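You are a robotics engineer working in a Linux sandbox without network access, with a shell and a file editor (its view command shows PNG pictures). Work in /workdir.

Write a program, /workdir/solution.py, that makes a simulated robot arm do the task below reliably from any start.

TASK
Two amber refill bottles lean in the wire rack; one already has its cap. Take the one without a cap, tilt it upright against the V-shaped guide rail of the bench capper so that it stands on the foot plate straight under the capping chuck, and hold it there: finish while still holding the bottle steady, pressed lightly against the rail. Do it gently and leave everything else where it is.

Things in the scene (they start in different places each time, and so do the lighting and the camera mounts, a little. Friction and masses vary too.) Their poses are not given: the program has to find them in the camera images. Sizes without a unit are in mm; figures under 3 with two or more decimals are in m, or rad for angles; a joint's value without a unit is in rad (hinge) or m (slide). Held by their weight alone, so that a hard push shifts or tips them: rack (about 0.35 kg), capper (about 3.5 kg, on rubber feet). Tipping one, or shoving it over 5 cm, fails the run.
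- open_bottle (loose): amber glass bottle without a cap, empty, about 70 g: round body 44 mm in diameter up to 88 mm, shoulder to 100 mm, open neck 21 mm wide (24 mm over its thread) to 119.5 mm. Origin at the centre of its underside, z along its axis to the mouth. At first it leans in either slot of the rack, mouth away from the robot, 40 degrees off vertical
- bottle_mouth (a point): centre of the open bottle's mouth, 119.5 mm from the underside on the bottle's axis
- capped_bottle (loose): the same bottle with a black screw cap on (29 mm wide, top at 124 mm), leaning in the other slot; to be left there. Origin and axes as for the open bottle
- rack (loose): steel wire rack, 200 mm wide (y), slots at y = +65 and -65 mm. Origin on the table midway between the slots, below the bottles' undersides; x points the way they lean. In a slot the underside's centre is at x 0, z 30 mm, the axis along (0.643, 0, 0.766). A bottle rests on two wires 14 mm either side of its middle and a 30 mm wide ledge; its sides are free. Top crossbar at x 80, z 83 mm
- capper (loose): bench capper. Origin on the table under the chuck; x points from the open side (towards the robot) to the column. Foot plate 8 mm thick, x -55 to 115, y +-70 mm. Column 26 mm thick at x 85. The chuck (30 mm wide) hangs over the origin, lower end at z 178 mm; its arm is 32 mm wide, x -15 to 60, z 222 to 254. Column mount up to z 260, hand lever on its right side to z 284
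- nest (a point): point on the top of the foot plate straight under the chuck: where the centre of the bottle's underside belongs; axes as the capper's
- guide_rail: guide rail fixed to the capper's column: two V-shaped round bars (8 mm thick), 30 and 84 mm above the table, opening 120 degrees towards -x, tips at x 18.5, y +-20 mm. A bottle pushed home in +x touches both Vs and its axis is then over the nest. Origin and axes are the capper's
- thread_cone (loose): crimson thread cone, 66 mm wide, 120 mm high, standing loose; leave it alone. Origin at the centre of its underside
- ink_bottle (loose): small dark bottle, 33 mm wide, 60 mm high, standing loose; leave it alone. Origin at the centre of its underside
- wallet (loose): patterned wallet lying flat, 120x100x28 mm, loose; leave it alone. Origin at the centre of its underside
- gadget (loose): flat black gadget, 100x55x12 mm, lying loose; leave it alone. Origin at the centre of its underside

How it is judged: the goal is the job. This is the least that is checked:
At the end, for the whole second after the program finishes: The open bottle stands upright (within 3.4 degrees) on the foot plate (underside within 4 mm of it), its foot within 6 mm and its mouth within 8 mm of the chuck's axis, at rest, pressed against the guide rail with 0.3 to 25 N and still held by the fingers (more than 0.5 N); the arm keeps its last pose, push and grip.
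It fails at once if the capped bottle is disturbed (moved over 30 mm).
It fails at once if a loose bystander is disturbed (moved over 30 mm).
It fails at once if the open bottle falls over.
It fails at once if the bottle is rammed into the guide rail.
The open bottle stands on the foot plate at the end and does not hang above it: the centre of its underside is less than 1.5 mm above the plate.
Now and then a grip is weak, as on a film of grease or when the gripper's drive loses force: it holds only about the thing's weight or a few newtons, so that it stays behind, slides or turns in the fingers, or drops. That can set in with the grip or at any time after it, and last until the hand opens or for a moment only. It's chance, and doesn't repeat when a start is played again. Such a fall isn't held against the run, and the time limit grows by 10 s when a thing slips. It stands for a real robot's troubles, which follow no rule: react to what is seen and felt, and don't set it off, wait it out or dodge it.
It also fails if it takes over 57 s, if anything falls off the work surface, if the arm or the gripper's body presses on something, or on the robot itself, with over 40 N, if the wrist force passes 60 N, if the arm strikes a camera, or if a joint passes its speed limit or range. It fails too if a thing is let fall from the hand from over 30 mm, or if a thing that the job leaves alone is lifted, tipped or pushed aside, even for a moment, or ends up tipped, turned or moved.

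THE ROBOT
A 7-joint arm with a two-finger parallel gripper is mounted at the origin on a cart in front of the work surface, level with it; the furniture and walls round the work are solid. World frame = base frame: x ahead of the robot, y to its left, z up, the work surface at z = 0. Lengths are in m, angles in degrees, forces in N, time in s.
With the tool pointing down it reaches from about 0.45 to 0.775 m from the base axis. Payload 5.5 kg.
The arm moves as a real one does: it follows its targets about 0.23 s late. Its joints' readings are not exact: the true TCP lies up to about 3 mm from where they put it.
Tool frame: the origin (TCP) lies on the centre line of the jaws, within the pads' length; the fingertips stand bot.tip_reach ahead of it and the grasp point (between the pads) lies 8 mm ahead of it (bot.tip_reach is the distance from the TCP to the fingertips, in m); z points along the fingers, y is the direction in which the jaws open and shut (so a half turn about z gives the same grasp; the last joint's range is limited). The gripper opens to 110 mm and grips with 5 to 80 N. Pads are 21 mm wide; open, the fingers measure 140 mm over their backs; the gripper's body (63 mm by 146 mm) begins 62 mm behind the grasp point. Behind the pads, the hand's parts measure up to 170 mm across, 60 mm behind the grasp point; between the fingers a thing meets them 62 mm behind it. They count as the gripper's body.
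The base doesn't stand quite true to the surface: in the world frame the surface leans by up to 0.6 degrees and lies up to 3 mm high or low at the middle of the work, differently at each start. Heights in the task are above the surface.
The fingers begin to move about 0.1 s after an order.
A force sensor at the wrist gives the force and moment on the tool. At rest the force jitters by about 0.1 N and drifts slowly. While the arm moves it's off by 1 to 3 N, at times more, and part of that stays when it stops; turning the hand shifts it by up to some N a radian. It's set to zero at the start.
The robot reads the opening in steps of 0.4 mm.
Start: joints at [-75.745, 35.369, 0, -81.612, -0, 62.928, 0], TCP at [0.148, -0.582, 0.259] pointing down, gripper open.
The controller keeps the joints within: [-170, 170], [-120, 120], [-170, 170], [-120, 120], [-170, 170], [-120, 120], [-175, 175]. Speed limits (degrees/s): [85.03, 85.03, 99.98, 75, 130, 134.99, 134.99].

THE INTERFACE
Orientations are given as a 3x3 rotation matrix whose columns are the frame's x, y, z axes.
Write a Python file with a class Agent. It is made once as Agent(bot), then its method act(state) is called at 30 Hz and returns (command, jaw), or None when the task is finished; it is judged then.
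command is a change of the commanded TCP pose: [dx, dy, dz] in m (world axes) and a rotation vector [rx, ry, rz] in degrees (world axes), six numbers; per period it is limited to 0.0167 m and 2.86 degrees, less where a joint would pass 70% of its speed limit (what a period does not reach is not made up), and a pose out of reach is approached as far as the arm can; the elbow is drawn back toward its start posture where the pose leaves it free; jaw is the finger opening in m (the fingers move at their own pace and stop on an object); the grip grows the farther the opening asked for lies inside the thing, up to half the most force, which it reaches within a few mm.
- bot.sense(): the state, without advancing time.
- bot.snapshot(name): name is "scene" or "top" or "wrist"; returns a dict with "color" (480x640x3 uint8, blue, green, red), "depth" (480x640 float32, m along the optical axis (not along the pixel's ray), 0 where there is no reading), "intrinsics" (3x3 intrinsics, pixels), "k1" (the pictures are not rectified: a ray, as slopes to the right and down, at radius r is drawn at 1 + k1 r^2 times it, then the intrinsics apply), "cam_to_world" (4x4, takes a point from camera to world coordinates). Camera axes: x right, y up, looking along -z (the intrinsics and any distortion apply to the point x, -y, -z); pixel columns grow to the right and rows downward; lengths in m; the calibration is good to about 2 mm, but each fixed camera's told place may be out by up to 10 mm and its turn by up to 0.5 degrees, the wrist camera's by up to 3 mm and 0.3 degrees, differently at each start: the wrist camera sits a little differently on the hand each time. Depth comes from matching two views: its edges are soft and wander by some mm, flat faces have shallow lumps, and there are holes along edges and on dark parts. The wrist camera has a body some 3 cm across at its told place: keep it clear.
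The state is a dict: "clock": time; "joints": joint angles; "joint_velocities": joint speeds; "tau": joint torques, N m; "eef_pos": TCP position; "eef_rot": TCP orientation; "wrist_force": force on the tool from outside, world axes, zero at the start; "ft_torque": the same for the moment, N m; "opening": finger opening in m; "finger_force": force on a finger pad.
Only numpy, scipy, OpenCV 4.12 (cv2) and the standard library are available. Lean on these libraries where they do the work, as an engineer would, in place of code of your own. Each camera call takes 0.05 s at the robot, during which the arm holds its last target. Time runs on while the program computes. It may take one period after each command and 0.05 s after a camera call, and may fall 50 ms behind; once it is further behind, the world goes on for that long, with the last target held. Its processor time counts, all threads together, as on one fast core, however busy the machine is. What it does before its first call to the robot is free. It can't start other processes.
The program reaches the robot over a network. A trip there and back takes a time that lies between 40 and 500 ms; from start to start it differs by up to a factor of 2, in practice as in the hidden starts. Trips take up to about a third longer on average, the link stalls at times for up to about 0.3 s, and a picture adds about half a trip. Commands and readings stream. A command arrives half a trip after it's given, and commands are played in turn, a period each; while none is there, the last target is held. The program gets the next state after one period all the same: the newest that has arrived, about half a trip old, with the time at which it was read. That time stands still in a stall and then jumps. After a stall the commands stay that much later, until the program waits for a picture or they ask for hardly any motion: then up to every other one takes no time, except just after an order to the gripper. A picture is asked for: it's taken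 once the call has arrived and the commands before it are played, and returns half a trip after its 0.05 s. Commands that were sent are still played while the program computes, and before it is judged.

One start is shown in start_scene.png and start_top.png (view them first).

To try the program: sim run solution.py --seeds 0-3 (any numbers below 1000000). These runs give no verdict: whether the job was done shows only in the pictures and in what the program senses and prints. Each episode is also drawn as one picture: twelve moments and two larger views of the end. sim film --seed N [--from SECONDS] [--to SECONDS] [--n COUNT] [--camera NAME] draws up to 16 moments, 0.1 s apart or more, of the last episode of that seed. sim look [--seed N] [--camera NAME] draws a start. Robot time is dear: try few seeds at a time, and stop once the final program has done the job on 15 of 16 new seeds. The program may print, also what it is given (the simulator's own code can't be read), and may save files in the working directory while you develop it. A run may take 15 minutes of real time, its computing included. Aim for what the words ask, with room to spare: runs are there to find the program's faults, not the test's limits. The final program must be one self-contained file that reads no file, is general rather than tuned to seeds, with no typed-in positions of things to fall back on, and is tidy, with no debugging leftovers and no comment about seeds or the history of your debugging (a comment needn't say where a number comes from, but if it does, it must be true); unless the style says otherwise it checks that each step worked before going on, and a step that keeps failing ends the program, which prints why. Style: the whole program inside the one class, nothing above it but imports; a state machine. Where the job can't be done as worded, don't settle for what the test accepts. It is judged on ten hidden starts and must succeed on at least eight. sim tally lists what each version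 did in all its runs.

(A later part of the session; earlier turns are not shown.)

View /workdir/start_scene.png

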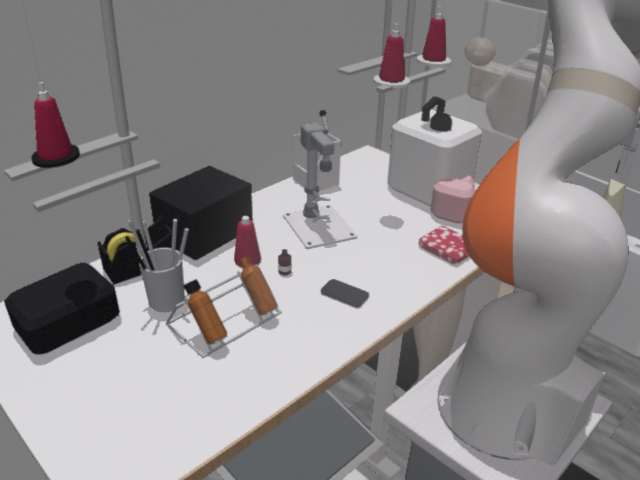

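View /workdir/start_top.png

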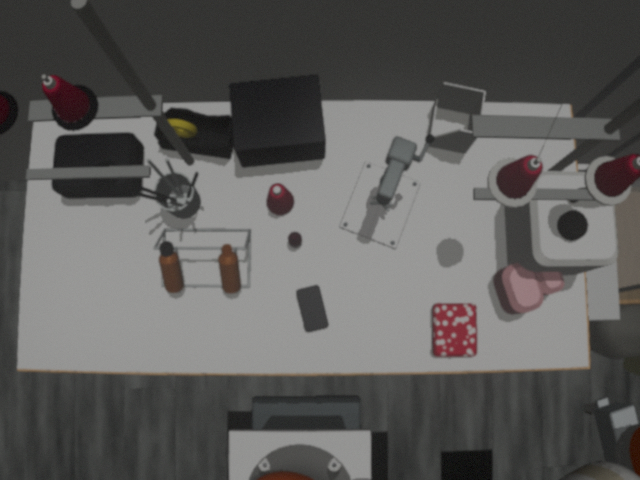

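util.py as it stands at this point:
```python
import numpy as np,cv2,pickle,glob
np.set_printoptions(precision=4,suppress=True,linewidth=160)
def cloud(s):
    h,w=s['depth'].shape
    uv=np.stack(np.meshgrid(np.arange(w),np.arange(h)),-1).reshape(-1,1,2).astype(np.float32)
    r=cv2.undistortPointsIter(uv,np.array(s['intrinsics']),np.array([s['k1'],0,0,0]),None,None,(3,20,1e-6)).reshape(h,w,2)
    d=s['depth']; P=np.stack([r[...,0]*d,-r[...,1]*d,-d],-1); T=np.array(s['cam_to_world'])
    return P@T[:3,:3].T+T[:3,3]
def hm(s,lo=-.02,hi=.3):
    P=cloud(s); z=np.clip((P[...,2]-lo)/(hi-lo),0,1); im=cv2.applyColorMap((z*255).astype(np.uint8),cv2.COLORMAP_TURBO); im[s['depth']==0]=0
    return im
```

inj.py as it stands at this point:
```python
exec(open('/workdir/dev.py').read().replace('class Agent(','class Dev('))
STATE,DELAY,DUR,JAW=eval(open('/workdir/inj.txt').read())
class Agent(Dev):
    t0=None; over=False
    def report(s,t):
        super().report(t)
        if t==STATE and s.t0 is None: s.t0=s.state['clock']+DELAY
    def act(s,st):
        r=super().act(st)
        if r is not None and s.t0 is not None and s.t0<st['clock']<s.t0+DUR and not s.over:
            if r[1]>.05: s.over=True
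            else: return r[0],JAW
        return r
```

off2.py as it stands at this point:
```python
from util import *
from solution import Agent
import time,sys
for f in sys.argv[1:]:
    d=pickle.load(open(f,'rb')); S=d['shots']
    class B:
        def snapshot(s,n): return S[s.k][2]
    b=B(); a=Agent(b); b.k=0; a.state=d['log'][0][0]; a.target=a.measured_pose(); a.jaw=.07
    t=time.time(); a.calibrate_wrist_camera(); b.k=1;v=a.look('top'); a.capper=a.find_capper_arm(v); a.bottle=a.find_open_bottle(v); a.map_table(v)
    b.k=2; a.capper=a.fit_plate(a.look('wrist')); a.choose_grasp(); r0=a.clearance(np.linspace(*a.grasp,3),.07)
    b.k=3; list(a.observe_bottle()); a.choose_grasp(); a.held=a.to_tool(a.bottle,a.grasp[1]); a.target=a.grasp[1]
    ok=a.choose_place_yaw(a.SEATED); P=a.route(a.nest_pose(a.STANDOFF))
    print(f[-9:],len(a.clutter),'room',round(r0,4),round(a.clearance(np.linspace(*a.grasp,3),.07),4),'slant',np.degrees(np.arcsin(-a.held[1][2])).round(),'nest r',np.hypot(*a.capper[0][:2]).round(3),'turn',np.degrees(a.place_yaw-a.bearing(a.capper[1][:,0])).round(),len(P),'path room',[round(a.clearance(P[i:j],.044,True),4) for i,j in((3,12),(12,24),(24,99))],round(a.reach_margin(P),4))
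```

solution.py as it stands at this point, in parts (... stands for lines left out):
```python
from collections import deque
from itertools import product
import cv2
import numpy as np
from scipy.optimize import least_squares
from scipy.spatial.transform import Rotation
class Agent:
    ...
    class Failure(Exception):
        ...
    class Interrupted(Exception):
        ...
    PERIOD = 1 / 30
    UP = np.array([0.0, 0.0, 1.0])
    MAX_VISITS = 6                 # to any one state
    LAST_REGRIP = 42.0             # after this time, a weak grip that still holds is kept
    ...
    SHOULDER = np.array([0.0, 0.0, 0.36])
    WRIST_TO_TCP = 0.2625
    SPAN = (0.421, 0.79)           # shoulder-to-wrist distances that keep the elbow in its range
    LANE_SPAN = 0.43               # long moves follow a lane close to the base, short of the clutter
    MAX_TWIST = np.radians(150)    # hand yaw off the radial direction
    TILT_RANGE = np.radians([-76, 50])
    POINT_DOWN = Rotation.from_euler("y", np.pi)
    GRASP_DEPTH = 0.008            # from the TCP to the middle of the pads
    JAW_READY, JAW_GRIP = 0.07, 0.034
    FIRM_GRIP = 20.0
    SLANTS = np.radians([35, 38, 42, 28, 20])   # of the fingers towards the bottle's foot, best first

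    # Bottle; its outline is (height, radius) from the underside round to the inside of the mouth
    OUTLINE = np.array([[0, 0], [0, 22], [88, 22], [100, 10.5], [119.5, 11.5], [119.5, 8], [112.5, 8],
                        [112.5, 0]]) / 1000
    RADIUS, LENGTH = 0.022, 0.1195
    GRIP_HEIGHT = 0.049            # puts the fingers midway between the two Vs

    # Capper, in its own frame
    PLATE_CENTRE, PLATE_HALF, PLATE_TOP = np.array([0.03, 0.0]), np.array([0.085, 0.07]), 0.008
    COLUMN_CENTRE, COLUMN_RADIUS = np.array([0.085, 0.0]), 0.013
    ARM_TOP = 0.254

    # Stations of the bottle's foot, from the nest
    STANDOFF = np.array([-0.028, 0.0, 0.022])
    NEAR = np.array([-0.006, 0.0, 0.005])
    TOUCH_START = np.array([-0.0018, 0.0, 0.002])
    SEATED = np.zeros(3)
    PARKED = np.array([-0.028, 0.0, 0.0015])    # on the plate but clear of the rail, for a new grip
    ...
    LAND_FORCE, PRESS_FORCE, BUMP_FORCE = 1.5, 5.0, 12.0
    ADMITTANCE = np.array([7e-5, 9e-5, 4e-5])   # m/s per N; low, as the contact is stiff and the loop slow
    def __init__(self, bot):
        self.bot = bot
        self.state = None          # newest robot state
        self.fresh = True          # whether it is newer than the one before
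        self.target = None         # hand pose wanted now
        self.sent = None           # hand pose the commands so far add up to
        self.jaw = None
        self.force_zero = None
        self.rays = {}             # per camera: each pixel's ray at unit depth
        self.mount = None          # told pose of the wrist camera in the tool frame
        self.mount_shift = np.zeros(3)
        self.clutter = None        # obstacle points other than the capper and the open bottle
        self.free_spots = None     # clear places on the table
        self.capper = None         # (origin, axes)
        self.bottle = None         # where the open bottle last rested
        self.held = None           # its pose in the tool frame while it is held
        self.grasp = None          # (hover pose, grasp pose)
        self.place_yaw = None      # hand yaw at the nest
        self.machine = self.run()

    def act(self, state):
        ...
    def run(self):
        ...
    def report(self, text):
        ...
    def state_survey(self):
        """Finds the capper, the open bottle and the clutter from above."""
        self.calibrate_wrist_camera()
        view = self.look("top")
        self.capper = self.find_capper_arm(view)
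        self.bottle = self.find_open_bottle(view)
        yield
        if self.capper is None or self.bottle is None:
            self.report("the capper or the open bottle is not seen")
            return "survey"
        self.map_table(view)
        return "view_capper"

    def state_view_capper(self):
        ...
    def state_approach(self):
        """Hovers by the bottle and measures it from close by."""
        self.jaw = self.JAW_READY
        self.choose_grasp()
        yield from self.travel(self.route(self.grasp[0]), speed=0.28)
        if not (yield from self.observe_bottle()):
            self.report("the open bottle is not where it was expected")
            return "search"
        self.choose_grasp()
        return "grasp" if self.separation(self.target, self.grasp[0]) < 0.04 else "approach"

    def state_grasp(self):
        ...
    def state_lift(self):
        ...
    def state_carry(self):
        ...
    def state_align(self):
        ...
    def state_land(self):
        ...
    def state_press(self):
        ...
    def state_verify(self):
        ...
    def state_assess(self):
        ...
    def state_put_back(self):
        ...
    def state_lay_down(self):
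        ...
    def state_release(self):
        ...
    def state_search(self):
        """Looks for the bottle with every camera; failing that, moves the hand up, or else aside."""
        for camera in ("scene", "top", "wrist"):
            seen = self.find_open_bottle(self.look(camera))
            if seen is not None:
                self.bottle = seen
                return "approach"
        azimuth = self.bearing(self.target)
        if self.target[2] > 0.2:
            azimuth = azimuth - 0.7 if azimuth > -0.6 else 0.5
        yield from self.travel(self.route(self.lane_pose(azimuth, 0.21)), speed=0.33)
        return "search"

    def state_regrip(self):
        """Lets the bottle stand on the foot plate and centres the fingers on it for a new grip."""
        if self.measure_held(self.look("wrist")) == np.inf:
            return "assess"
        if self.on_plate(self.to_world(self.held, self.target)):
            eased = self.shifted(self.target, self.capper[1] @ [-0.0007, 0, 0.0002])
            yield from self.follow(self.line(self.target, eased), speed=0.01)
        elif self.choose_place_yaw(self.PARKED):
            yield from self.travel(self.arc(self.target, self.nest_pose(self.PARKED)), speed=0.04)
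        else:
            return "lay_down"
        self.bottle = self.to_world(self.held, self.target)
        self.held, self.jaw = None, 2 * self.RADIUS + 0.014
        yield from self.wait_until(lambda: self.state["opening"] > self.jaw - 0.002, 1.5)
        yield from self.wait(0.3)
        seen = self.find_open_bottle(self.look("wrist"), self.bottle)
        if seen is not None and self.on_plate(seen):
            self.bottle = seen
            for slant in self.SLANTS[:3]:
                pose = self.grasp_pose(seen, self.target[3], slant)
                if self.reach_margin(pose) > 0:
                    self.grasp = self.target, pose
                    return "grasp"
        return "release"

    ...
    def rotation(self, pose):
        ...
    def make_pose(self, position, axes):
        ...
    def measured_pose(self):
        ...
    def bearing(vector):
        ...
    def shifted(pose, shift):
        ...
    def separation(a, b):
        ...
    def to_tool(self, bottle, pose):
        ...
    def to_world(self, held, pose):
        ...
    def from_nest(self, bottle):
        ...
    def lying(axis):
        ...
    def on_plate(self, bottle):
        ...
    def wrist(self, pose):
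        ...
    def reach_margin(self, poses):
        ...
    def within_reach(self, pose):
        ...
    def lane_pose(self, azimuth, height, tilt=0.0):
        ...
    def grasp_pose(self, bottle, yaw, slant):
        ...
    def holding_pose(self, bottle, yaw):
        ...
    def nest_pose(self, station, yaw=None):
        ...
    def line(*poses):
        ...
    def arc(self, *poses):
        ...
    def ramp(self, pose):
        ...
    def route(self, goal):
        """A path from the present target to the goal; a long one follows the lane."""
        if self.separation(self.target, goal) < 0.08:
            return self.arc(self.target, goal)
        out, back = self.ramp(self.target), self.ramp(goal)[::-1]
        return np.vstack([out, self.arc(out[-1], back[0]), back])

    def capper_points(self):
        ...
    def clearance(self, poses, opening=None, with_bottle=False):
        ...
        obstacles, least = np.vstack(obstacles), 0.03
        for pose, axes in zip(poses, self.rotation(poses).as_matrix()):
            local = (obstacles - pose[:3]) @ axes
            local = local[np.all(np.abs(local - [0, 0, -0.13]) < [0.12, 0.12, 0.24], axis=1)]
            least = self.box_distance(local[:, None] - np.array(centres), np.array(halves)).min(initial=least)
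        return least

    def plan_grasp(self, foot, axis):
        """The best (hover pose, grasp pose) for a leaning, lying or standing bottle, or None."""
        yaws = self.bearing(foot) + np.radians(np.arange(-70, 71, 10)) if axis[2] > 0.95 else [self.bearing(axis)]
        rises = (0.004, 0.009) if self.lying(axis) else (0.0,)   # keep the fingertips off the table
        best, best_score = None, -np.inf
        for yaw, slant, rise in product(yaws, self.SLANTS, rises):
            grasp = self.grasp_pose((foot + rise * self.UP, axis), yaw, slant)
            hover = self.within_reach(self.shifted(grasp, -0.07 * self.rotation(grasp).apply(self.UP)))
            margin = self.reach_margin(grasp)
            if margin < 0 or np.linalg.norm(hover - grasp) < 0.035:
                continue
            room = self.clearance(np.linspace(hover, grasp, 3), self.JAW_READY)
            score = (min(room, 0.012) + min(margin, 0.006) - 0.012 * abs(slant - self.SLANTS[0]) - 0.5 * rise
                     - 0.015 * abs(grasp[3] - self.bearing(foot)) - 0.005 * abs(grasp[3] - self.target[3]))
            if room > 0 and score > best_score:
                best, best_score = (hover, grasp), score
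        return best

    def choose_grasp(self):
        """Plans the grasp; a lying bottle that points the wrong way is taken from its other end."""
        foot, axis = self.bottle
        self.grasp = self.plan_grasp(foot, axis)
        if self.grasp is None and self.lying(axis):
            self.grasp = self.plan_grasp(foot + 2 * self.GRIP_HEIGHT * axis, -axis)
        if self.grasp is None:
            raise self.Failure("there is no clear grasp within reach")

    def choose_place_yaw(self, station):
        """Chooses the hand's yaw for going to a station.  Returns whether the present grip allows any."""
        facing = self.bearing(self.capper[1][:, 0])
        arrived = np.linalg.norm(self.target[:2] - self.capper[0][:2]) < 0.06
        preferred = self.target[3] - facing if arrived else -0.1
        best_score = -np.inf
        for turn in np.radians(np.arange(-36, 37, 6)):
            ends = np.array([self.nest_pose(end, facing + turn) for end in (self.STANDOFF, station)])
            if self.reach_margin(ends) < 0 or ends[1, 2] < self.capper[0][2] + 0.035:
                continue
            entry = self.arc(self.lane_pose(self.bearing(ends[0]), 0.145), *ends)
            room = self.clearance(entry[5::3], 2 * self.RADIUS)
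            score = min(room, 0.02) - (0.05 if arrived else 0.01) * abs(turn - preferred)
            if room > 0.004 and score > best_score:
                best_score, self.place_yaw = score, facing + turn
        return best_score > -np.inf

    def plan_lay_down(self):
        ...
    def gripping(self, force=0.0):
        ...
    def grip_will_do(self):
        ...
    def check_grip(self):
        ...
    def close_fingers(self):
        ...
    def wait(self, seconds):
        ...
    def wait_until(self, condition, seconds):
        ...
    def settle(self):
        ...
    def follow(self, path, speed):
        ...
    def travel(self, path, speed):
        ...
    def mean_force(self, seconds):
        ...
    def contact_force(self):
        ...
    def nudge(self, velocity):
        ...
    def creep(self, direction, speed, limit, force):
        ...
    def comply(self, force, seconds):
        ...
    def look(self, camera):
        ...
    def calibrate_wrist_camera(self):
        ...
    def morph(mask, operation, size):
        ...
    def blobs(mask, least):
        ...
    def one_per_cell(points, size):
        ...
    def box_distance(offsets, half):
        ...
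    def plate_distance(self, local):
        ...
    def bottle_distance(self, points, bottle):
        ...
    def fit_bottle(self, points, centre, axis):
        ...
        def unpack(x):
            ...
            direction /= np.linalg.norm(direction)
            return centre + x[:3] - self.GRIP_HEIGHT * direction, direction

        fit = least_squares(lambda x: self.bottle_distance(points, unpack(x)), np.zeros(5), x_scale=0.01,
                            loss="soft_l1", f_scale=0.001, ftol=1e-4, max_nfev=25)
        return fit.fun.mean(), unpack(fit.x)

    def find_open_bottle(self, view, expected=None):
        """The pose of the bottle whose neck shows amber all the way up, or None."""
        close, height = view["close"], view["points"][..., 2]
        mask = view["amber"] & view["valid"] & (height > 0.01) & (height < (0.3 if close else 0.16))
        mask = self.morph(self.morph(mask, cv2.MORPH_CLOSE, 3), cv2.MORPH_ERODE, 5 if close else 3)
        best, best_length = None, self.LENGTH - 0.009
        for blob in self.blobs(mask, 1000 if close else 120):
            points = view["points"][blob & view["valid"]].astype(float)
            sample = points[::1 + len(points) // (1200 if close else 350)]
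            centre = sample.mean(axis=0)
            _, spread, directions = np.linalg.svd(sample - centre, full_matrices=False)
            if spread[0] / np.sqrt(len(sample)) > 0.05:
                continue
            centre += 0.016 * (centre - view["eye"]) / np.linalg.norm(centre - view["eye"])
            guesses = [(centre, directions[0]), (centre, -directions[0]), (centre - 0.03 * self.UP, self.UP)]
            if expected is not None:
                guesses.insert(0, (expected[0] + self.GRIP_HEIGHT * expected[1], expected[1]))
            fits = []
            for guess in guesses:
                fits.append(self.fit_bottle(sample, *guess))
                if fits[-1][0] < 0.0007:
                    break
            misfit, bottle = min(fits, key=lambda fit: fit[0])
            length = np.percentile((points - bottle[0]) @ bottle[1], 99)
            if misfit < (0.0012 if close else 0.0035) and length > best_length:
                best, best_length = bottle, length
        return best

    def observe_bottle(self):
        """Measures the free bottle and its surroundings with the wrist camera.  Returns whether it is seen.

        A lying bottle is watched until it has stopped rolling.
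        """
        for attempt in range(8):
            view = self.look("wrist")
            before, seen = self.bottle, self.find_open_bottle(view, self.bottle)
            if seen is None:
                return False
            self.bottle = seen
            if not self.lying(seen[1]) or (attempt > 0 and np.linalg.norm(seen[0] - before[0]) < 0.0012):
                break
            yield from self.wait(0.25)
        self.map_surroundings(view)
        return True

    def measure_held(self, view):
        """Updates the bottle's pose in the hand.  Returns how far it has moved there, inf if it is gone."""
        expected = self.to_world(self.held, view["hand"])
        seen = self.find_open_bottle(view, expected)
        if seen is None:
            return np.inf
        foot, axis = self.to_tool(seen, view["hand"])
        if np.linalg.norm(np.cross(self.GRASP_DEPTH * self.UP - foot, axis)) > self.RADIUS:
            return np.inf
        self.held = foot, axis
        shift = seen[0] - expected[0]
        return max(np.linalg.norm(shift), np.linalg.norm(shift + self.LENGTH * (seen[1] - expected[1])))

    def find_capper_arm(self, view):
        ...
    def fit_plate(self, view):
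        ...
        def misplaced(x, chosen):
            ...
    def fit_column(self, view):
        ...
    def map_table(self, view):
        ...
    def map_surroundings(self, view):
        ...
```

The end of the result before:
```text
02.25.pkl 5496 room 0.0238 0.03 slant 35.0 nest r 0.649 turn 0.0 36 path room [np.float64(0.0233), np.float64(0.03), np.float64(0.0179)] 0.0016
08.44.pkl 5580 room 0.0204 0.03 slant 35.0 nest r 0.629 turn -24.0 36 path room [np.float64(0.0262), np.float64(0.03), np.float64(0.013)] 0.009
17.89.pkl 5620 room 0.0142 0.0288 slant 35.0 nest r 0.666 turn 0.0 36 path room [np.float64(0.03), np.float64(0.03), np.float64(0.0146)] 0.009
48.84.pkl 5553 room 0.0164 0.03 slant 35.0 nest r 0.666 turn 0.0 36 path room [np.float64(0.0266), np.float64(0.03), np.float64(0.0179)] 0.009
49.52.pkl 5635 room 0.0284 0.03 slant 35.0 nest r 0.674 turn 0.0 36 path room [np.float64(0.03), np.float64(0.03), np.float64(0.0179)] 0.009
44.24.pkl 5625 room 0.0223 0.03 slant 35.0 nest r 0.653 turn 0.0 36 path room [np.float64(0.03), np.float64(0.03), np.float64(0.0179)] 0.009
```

```bash
cd /workdir; cat > lay.py <<'E'
exec(open('/workdir/dev.py').read().replace('class Agent(','class Dev('))
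class Agent(Dev):
    first=True
    def state_carry(s):
        if not s.first: return (yield from super().state_carry())
        s.first=False
        spot=s.free_spots[np.argmin(np.linalg.norm(s.free_spots[:,:2]-[.43,-.17],axis=1))]
        yaw=s.bearing(spot)+np.radians(140); ax=np.array([np.cos(yaw),np.sin(yaw),0])
        g=s.grasp_pose((spot+[0,0,.03+s.capper[0][2]]-.06*ax,ax),yaw,np.radians(35))
        g=s.within_reach(g); g[2]=.045+s.capper[0][2]; g=s.within_reach(g); print(g, s.reach_margin(g))
        yield from s.travel(s.route(s.shifted(g,[0,0,.03])),.25); yield from s.travel(s.line(s.target,g),.08)
        s.bottle=s.to_world(s.held,g)
        return 'release'
E
echo "('carry',4.4,0.15,0.047)" > inj.txt; sim run inj.py --seeds 10; echo "('carry',3.7,0.3,0.05)" > inj.txt; sim run inj.py --seeds 9; echo "('carry',2.8,0.3,0.05)" > inj.txt; sim run inj.py --seeds 11-12
```

```text
seed 10: ran (34.59 s, 0.16 s of it while the program computed)
  peaks (forces smoothed over 0.04 s; joint_speed as a share of its limit): {'wrist_N': 4.77, 'joint_speed': 0.5}
  printed:
      0.0 s  survey
      0.4 s  view_capper
      4.4 s  approach
      7.1 s  grasp
     10.3 s  lift
     11.5 s  carry
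     16.1 s  align
     16.1 s  the bottle moved 14 mm in the fingers
     16.1 s  regrip
     17.7 s  grasp
     19.8 s  align
     22.9 s  land
     26.4 s  press
     32.5 s  verify
     33.2 s  foot [ 0.3 -0.2  0.6] mm from the nest, lean 0.2 deg, force [-3.9 -1.   2.3] N, grip 40 N
     33.2 s  done
    d/r1799217867.20.pkl
    joints [ -76.   13.   -5. -118.  -23.  -46.   -0.] [ 11.  55.  22. -82.   1.  63.  39.]
seed 10 drawn, picture: /workdir/pics/film_20_10.png
1 run
seed 9: stopped at 57.00 s: out of time (57.0 s, 0.79 s of it while the program computed)
  peaks (forces smoothed over 0.04 s; joint_speed as a share of its limit): {'wrist_N': 4.77, 'joint_speed': 0.67}
  printed:
      0.0 s  survey
      0.5 s  view_capper
      4.5 s  approach
      7.3 s  grasp
     10.6 s  lift
     11.8 s  carry
     15.8 s  the bottle left the fingers
     15.8 s  assess
     16.6 s  release
     17.0 s  search
     20.5 s  search
     20.5 s  approach
     23.3 s  approach
     27.0 s  approach
     31.4 s  grasp
     34.5 s  lift
     35.7 s  carry
     41.5 s  the arm stopped 1.0 mm short
     42.2 s  align
     45.4 s  land
     49.8 s  press
    d/r1799218038.07.pkl
    joints [ -76.   13.  -52. -118.  -30.  -39.  -21.] [ 50.  73.  26. -82.  28.  63.  56.]
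     56.4 s  verify
seed 9 drawn, picture: /workdir/pics/film_21_9.png
1 run
seed 11: ran (20.73 s, 0.29 s of it while the program computed)
  peaks (forces smoothed over 0.04 s; joint_speed as a share of its limit): {'wrist_N': 2.48, 'joint_speed': 0.49}
  printed:
      0.0 s  survey
      0.5 s  view_capper
      4.4 s  approach
      7.8 s  grasp
     11.1 s  lift
     12.2 s  carry
     15.3 s  the bottle left the fingers
     15.3 s  assess
     16.1 s  release
     16.5 s  search
     18.7 s  search
     18.7 s  approach
     18.7 s  giving up in 'approach': there is no clear grasp within reach
    d/r1799218113.10.pkl
    joints [ -76.   13.   -8. -117.  -21.   16.   -0.] [ 38.  44.  23. -82.   0.  63.  55.]
seed 12: ran (27.95 s, 0.53 s of it while the program computed)
  peaks (forces smoothed over 0.04 s; joint_speed as a share of its limit): {'wrist_N': 2.48, 'joint_speed': 0.5}
  printed:
      0.0 s  survey
      0.5 s  view_capper
      4.3 s  approach
      8.1 s  approach
      9.6 s  grasp
     12.7 s  lift
     14.0 s  carry
     17.1 s  the bottle left the fingers
     17.1 s  assess
     17.8 s  release
     18.7 s  approach
     21.4 s  the open bottle is not where it was expected
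     21.4 s  search
     21.4 s  approach
     22.9 s  the open bottle is not where it was expected
     22.9 s  search
     22.9 s  approach
     24.4 s  the open bottle is not where it was expected
     24.4 s  search
     24.4 s  approach
     26.1 s  the open bottle is not where it was expected
     26.1 s  search
     26.1 s  giving up in 'approach': this step keeps failing
    d/r1799218127.33.pkl
    joints [ -76.   13.   -8. -117.  -23.   16.  -19.] [ 41.  53.  26. -82.   0.  71.  69.]
seed 11 drawn, picture: /workdir/pics/film_23_11.png
seed 12 drawn, picture: /workdir/pics/film_23_12.png
2 run
```

```bash
cd /workdir; python3 -c "
from util import *
rows=[]
for f,n in (('d/r1799218113.10.pkl',5),('d/r1799218127.33.pkl',9),('d/r1799218038.07.pkl',9)):
    d=pickle.load(open(f,'rb'));S=d['shots'][5:5+12]
    ims=[]
    for s in S:
        im=cv2.resize(s[2]['color'],(320,240)); cv2.putText(im,f'{s[0]} {s[1]:.1f}',(5,15),0,.5,(0,255,255)); ims.append(im)
    ims+=[ims[0]*0]*(12-len(ims)); rows+=[np.hstack(ims[:6]),np.hstack(ims[6:])]
cv2.imwrite('m.png',np.vstack(rows))"
```

View /workdir/m.png

View /workdir/pics/film_23_12.png

View /workdir/pics/film_23_11.png

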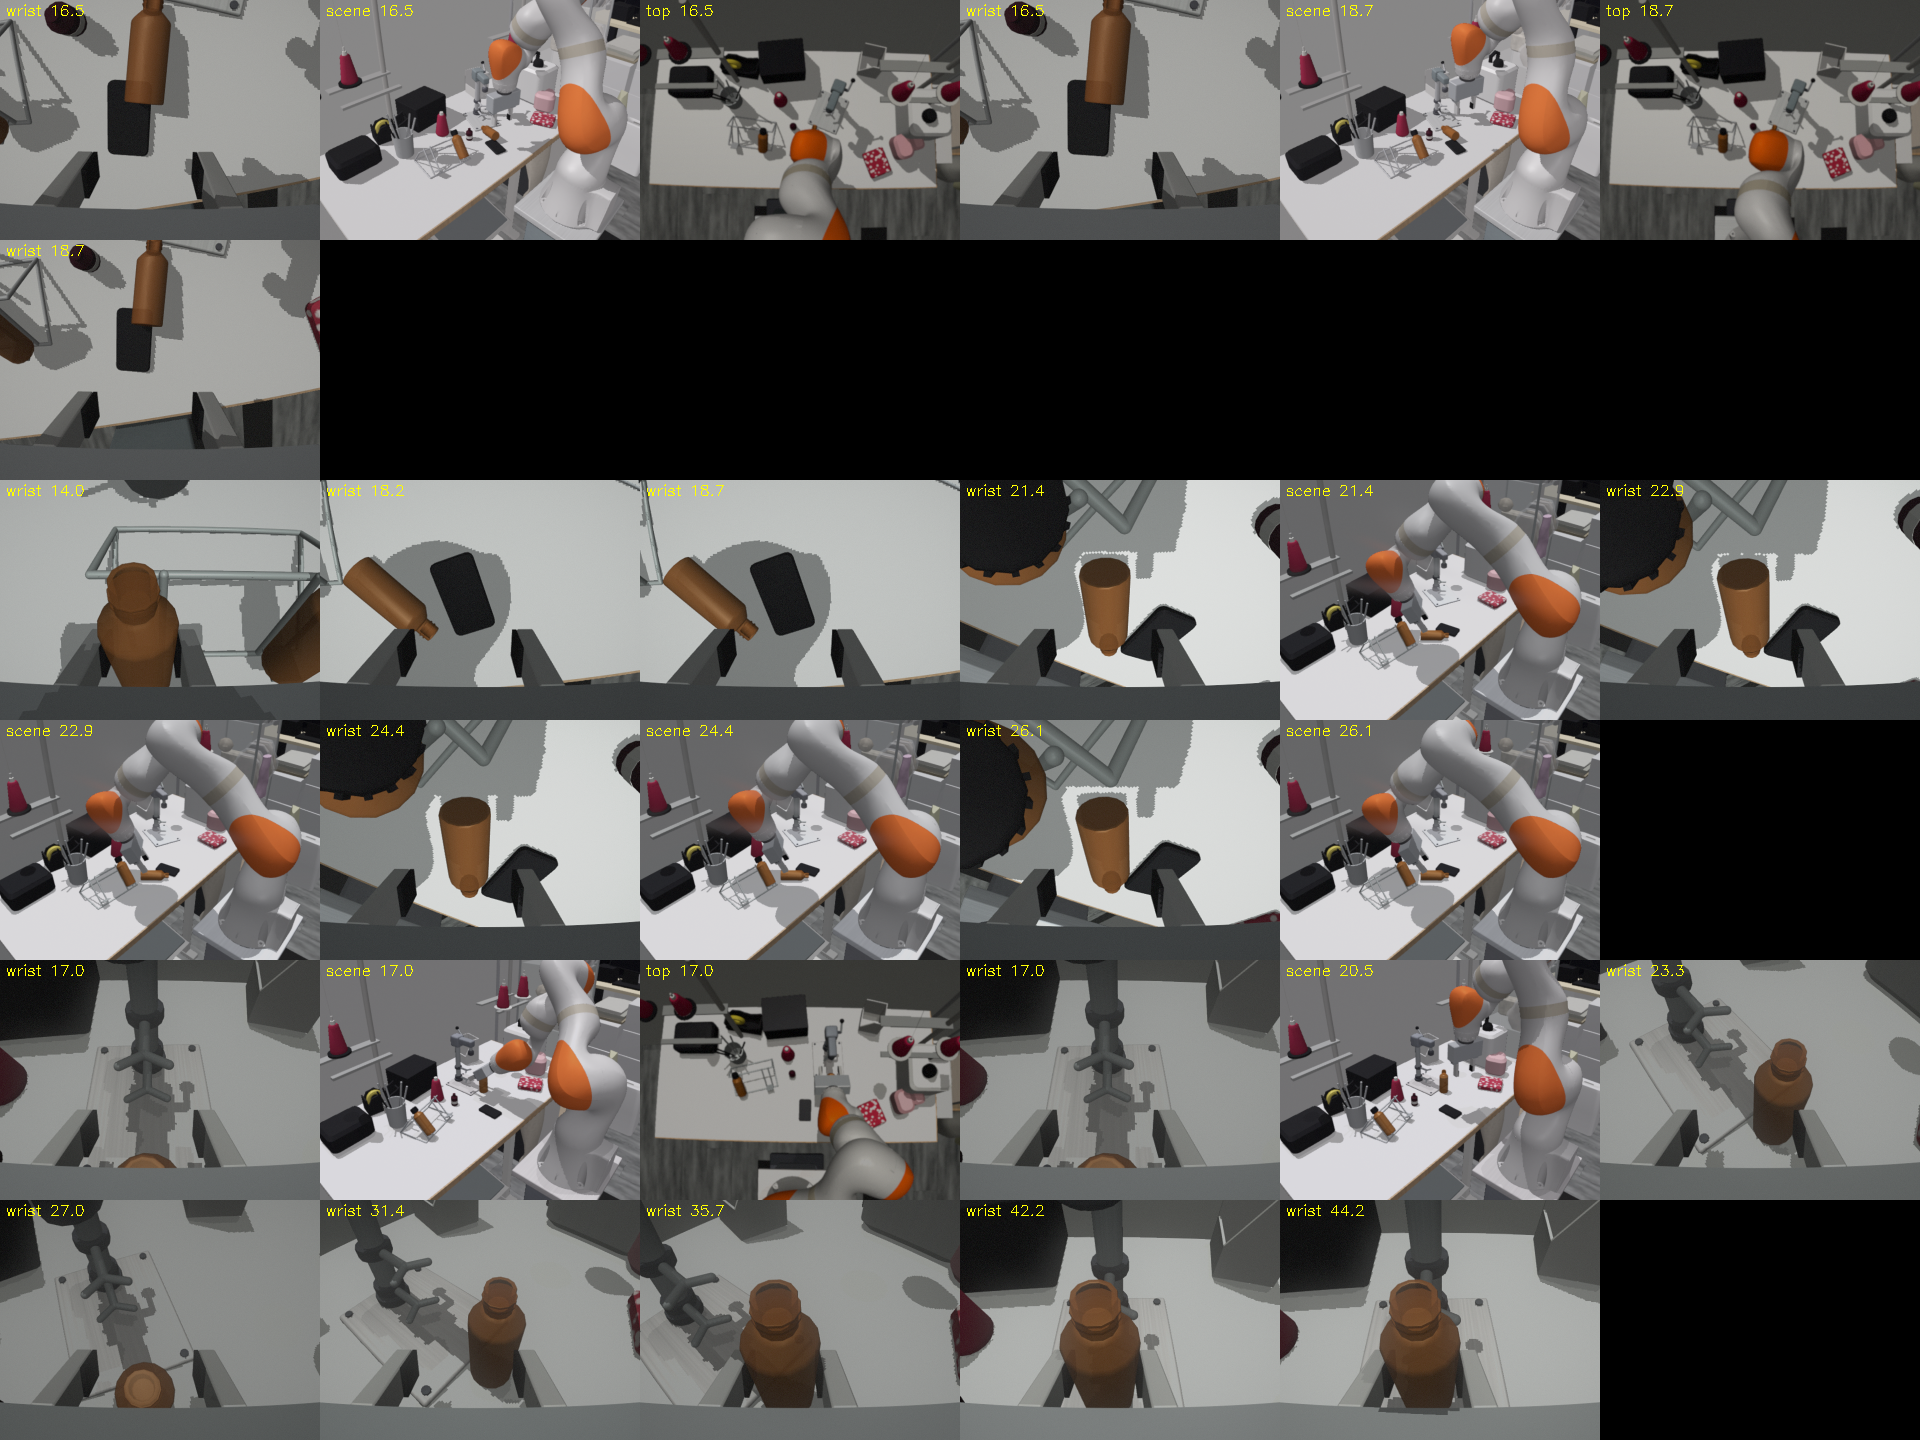

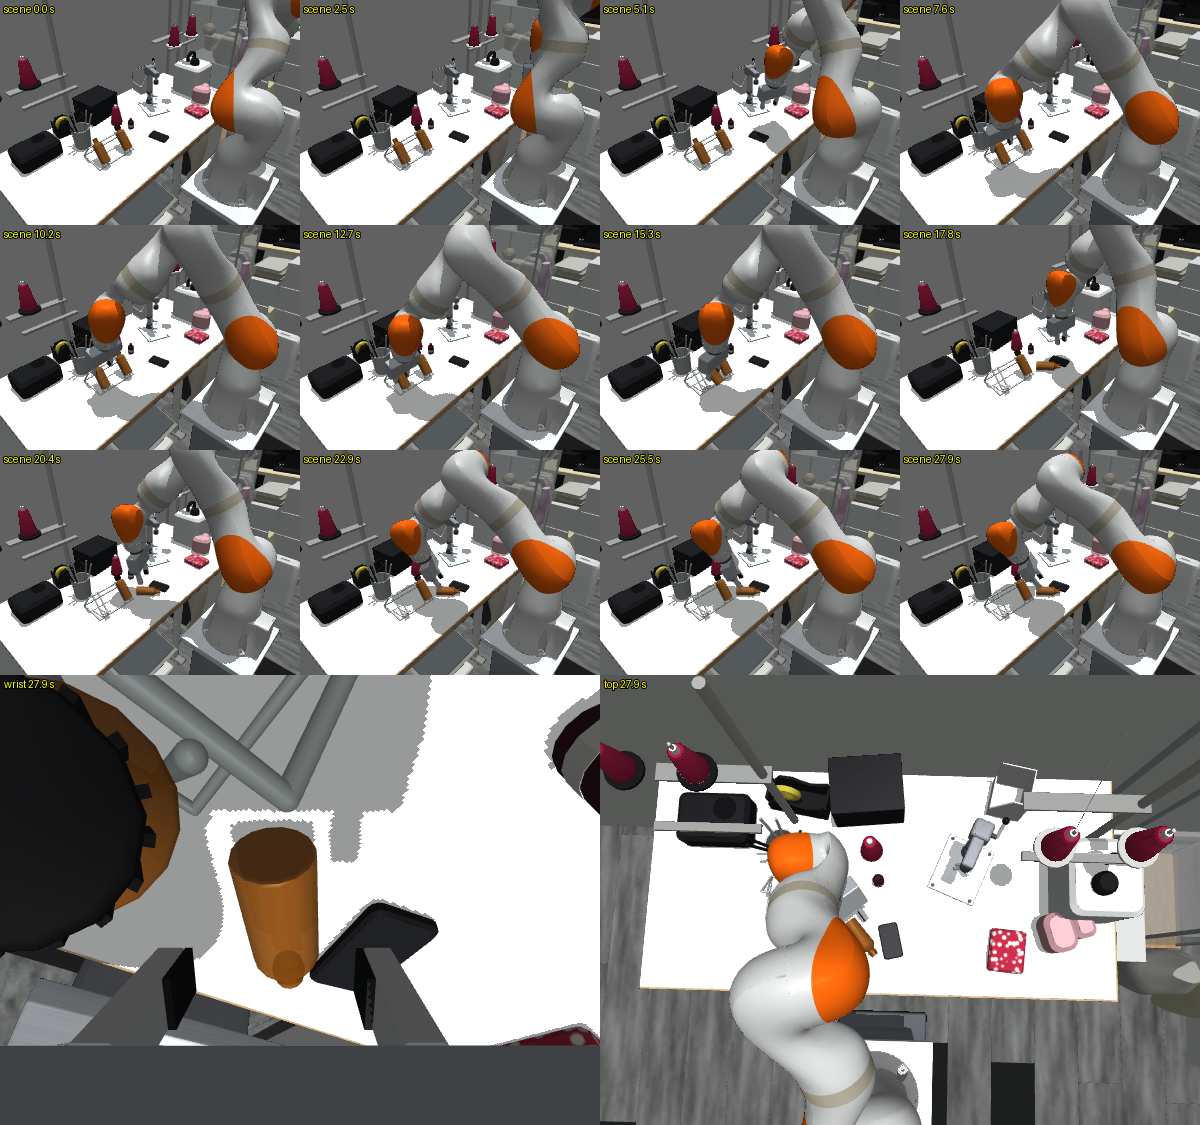

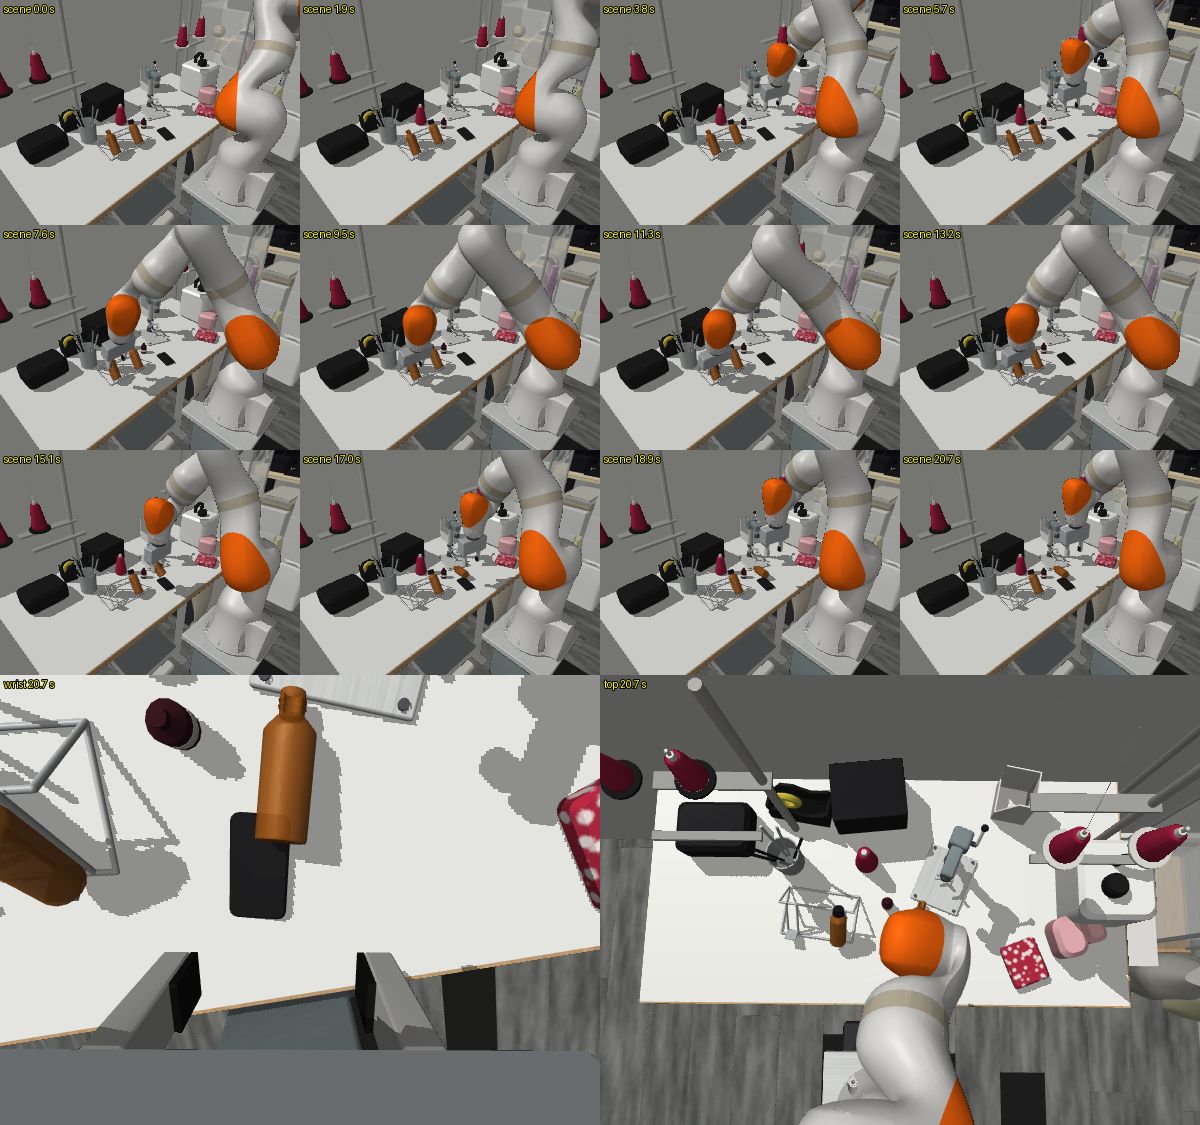

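```bash
cd /workdir; python3 - <<'E'
s=open('solution.py').read()
def rep(a,b):
    global s
    assert s.count(a)==1,a
    s=s.replace(a,b)
def between(a,b,new):
    global s
    i=s.index(a); j=s.index(b,i); s=s[:i]+new+s[j:]
rep("    SLANTS = np.radians([35, 38, 42, 28, 20])   # of the fingers towards the bottle's foot, best first\n",
"""    SLANTS = np.radians([35, 38, 42, 28, 21, 16])   # of the fingers towards the bottle's foot, best first
    SHIFTING_SLANTS = np.radians([8, 0, -12, -24])  # only good for laying the bottle down elsewhere
""")
rep("    RADIUS, LENGTH = 0.022, 0.1195\n","    RADIUS, LENGTH = 0.022, 0.1195\n    BARE_NECK = 0.1105             # amber above this height means that there is no cap\n")
rep("        self.bottle = None         # where the open bottle last rested\n","""        self.capped = None         # pose of the capped bottle
        self.bottle = None         # where the open bottle last rested
        self.confirmed = False     # whether its bare neck has been seen from close by
""")
between('''        self.bottle = self.find_open_bottle(view)
        yield''',"        self.map_table(view)",'''        bottles = self.find_bottles(view)
        yield
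        if self.capper is None or not bottles:
            self.report("the capper or the bottles are not seen")
            return "survey"
        self.bottle = bottles[0]["pose"]
        self.capped = bottles[1]["pose"] if len(bottles) > 1 else None
''')
rep('for camera in ("scene", "top", "wrist"):','for camera in ("wrist", "top", "scene"):')
rep('''    def find_open_bottle(self, view, expected=None):
        """The pose of the bottle whose neck shows amber all the way up, or None."""''','''    def find_bottles(self, view, expected=None):
        """The bottles in a picture, the one that shows amber farthest up its neck first."""''')
rep("        best, best_length = None, self.LENGTH - 0.009\n","        bottles = []\n")
between("            length = np.percentile((points - bottle[0])","    def observe_bottle",'''            low, high = np.percentile((points - bottle[0]) @ bottle[1], [1, 99])
            if misfit < (0.0012 if close else 0.0035) and high - low > 0.045:
                bottles.append({"pose": bottle, "amber_to": high, "points": sample})
        return sorted(bottles, key=lambda found: -found["amber_to"])

    def find_open_bottle(self, view, expected=None):
        """The open bottle's pose, or None.  Once confirmed, it is also known by not being the capped one."""
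        for found in self.find_bottles(view, expected):
            elsewhere = self.capped is not None and np.median(self.bottle_distance(found["points"], self.capped)) > 0.02
            if elsewhere if self.confirmed and self.capped is not None else found["amber_to"] > self.BARE_NECK:
                return found["pose"]
        return None

''')
rep('''            elsewhere = self.capped is not None and np.median(self.bottle_distance(found["points"], self.capped)) > 0.02
            if elsewhere if self.confirmed and self.capped is not None else found["amber_to"] > self.BARE_NECK:
                return found["pose"]
''','''            if found["amber_to"] > self.BARE_NECK and (view["close"] or not self.confirmed):
                return found["pose"]
            if self.confirmed and np.median(self.bottle_distance(found["points"], self.capped)) > 0.025:
                return found["pose"]
''')
rep('''        if self.capper is None or not bottles:
            self.report("the capper or the bottles are not seen")
            return "survey"
        self.bottle = bottles[0]["pose"]
        self.capped = bottles[1]["pose"] if len(bottles) > 1 else None
''','''        if self.capper is None or len(bottles) < 2:
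            self.report("the capper and the two bottles are not all seen")
            return "survey"
        self.bottle, self.capped = bottles[0]["pose"], bottles[1]["pose"]
''')
rep('''            self.bottle = seen
            if not self.lying(seen[1])''','''            self.bottle = seen
            if not self.confirmed:
                self.confirm(before, seen)
            if not self.lying(seen[1])''')
rep('''    def measure_held(''','''    def confirm(self, rough, seen):
        """Uses the first close sight of the open bottle to correct what the fixed cameras told."""
        self.confirmed = True
        shift = seen[0] - rough[0] + self.GRIP_HEIGHT * (seen[1] - rough[1])
        if np.linalg.norm(shift) > 0.06:   # the two bottles had been mixed up
            self.capped = rough
            return
        self.capped = self.capped[0] + shift, self.capped[1]
        self.clutter = self.clutter + shift * [1, 1, 0]

    def measure_held(''')
rep('''    def plan_grasp(self, foot, axis):''','''    def plan_grasp(self, foot, axis, slants=SLANTS):''')
rep("product(yaws, self.SLANTS, rises)","product(yaws, slants, rises)")
rep('''abs(slant - self.SLANTS[0]) - 0.5 * rise
                     - 0.015 * abs(grasp[3] - self.bearing(foot)) - 0.005 * abs(grasp[3] - self.target[3]))
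            if room > 0 and''','''abs(slant - slants[0]) - 0.5 * rise
                     - 0.01 * abs(grasp[3] - self.bearing(foot)) - 0.04 * min(self.separation(self.target, hover), 0.2))
            if room > 0.001 and''')
between("    def choose_grasp","    def choose_place_yaw",'''    def choose_grasp(self):
        """Plans the grasp.  An awkwardly lying bottle is taken any way round, to be laid down better."""
        foot, axis = self.bottle
        self.grasp = self.plan_grasp(foot, axis)
        if self.grasp is None and self.lying(axis):
            mirrored = foot + 2 * self.GRIP_HEIGHT * axis, -axis
            self.grasp = (self.plan_grasp(foot, axis, self.SHIFTING_SLANTS)
                          or self.plan_grasp(*mirrored, np.r_[self.SHIFTING_SLANTS, self.SLANTS]))
        if self.grasp is None:
            raise self.Failure("there is no clear grasp within reach")

''')
rep('''        if self.separation(self.target, goal) < 0.08:
            return self.arc(self.target, goal)
''','''        direct, step = self.arc(self.target, goal), goal - self.target
        short = np.linalg.norm(step[:3]) < 0.13 and abs(step[5]) < 0.3
        if self.separation(self.target, goal) < 0.05 or (short and self.clearance(direct[2:], with_bottle=True) > 0.01):
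            return direct
''')
rep('''self.separation(self.target, self.grasp[0]) < 0.04 else''','''self.separation(self.target, self.grasp[0]) < 0.05 else''')
open('solution.py','w').write(s)
E
python3 - <<'E'
s=open('off2.py').read()
s=s.replace("a.bottle=a.find_open_bottle(v);","bs=a.find_bottles(v); a.bottle,a.capped=bs[0]['pose'],bs[1]['pose']; print([round(x['amber_to'],4) for x in bs],end=' ');").replace("b.k=3;","a.target=a.grasp[0]; t0=np.degrees(a.target[5]).round(); b.k=3;").replace("'room',","t0,'room',")
open('off2.py','w').write(s)
E
python3 off2.py d/r17992169* d/r17992174* d/r1799217644* d/r17992178* d/r17992181*
cat > off3.py <<'E'
from util import *
from solution import Agent
import time,sys
for f,ks in (('d/r1799218113.10.pkl',(5,6,7,9,10,11)),('d/r1799218127.33.pkl',(6,8,9)),('d/r1799218038.07.pkl',(5,6,7,9,10,11,12))):
    d=pickle.load(open(f,'rb')); S=d['shots']
    class B:
        def snapshot(s,n): return S[s.k][2]
    b=B(); a=Agent(b); b.k=0; a.state=d['log'][0][0]; a.target=a.measured_pose(); a.jaw=.07
    a.calibrate_wrist_camera(); b.k=1;v=a.look('top'); a.capper=a.find_capper_arm(v); bs=a.find_bottles(v); a.bottle,a.capped=bs[0]['pose'],bs[1]['pose']; a.map_table(v)
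    b.k=2; a.capper=a.fit_plate(a.look('wrist')); b.k=3; list(a.observe_bottle()); print(f)
    for b.k in ks:
        v=a.look(S[b.k][0]); r=a.find_open_bottle(v); print(b.k,S[b.k][0],r,end=' ')
        if r:
            a.bottle=r; t=time.time()
            if v['close']: a.map_surroundings(v); a.target=v['hand']
            try: a.choose_grasp(); g=a.grasp[1]; print(np.degrees(g[3:]).round(),a.to_tool(r,g)[1],round(a.clearance(np.linspace(*a.grasp,3),.07),4),round(time.time()-t,2),end='')
            except Exception as e: print(e,end='')
        print()
E
python3 off3.py
```

```text
[np.float64(0.1155), np.float64(0.1006)] 02.25.pkl 5477 -16.0 room 0.0238 0.03 slant 35.0 nest r 0.649 turn 0.0 36 path room [np.float64(0.0233), np.float64(0.03), np.float64(0.0179)] 0.0016
[np.float64(0.1185), np.float64(0.1091)] 08.44.pkl 5582 -16.0 room 0.0204 0.03 slant 35.0 nest r 0.629 turn -24.0 36 path room [np.float64(0.0262), np.float64(0.03), np.float64(0.013)] 0.009
[np.float64(0.1148), np.float64(0.1049)] 17.89.pkl 5632 -17.0 room 0.0142 0.03 slant 35.0 nest r 0.666 turn 0.0 36 path room [np.float64(0.03), np.float64(0.03), np.float64(0.0148)] 0.009
[np.float64(0.1125), np.float64(0.1021)] 48.84.pkl 5553 -18.0 room 0.0164 0.03 slant 35.0 nest r 0.666 turn 0.0 36 path room [np.float64(0.0266), np.float64(0.03), np.float64(0.0179)] 0.009
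[np.float64(0.1179), np.float64(0.0929)] 49.52.pkl 5639 -14.0 room 0.0284 0.03 slant 35.0 nest r 0.674 turn 0.0 36 path room [np.float64(0.03), np.float64(0.03), np.float64(0.0179)] 0.009
[np.float64(0.1148), np.float64(0.1012)] 44.24.pkl 5607 -13.0 room 0.0223 0.03 slant 35.0 nest r 0.653 turn 0.0 36 path room [np.float64(0.03), np.float64(0.03), np.float64(0.0179)] 0.009
[np.float64(0.1151), np.float64(0.0874)] 67.20.pkl 5631 -16.0 room 0.0254 0.03 slant 35.0 nest r 0.65 turn -6.0 36 path room [np.float64(0.0255), np.float64(0.03), np.float64(0.0165)] 0.0015
[np.float64(0.1154), np.float64(0.1061)] 13.10.pkl 5716 -14.0 room 0.0169 0.03 slant 35.0 nest r 0.618 turn -24.0 36 path room [np.float64(0.03), np.float64(0.03), np.float64(0.013)] 0.009
[np.float64(0.1176), np.float64(0.0886)] 27.33.pkl 5646 -17.0 room 0.0152 0.03 slant 35.0 nest r 0.651 turn -12.0 36 path room [np.float64(0.03), np.float64(0.03), np.float64(0.0148)] 0.006
d/r1799218113.10.pkl
5 wrist (array([ 0.4456, -0.0761,  0.0332]), array([ 0.9445, -0.2734, -0.182 ])) [-16.   0.  -2.] [-0.9781 -0.      0.2079] 0.0197 0.12
6 scene (array([ 0.4399, -0.0782,  0.0315]), array([ 0.9611, -0.2275, -0.1568])) [-13.  -0.  -3.] [-0.9781 -0.      0.2079] 0.0157 0.12
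7 top None 
9 scene (array([ 0.4417, -0.0743,  0.0315]), array([ 0.9504, -0.268 , -0.158 ])) [-16.   0.  -3.] [-0.9781  0.      0.2079] 0.0178 0.13
10 top None 
11 wrist (array([ 0.4457, -0.0761,  0.0331]), array([ 0.9452, -0.2705, -0.183 ])) [-16.   0.  -1.] [-0.9781 -0.      0.2079] 0.0194 0.15
d/r1799218127.33.pkl
6 wrist (array([0.4766, 0.0857, 0.0244]), array([-0.7544, -0.6564, -0.0044])) [-139.    0.    0.] [-1.  0. -0.] 0.0093 0.04
8 wrist (array([0.4775, 0.0876, 0.0237]), array([-0.7525, -0.6586, -0.0016])) [-139.    0.    0.] [-1. -0. -0.] 0.0107 0.06
9 scene (array([0.4763, 0.084 , 0.0205]), array([-0.7791, -0.6269,  0.0017])) [-141.   -0.   -0.] [-1. -0. -0.] 0.0048 0.04
d/r1799218038.07.pkl
5 wrist None 
6 scene (array([ 0.5547, -0.1618,  0.0127]), array([0.0981, 0.0412, 0.9943])) [-36.  -5. -45.] [-0.7431  0.     -0.6691] 0.03 0.35
7 top None 
9 scene (array([ 0.5493, -0.1639, -0.0058]), array([0.1037, 0.0438, 0.9936])) [-36.  -6. -45.] [-0.7431  0.     -0.6691] 0.03 0.41
10 wrist (array([ 0.5569, -0.1714,  0.0061]), array([ 0.1338, -0.0178,  0.9908])) [-37.  -4. -48.] [-0.8192  0.     -0.5736] 0.0222 0.52
11 wrist None 
12 wrist (array([ 0.5576, -0.1668,  0.004 ]), array([0.0056, 0.0132, 0.9999])) [-47.  -1. -55.] [-0.8192 -0.     -0.5736] 0.0227 0.44
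```

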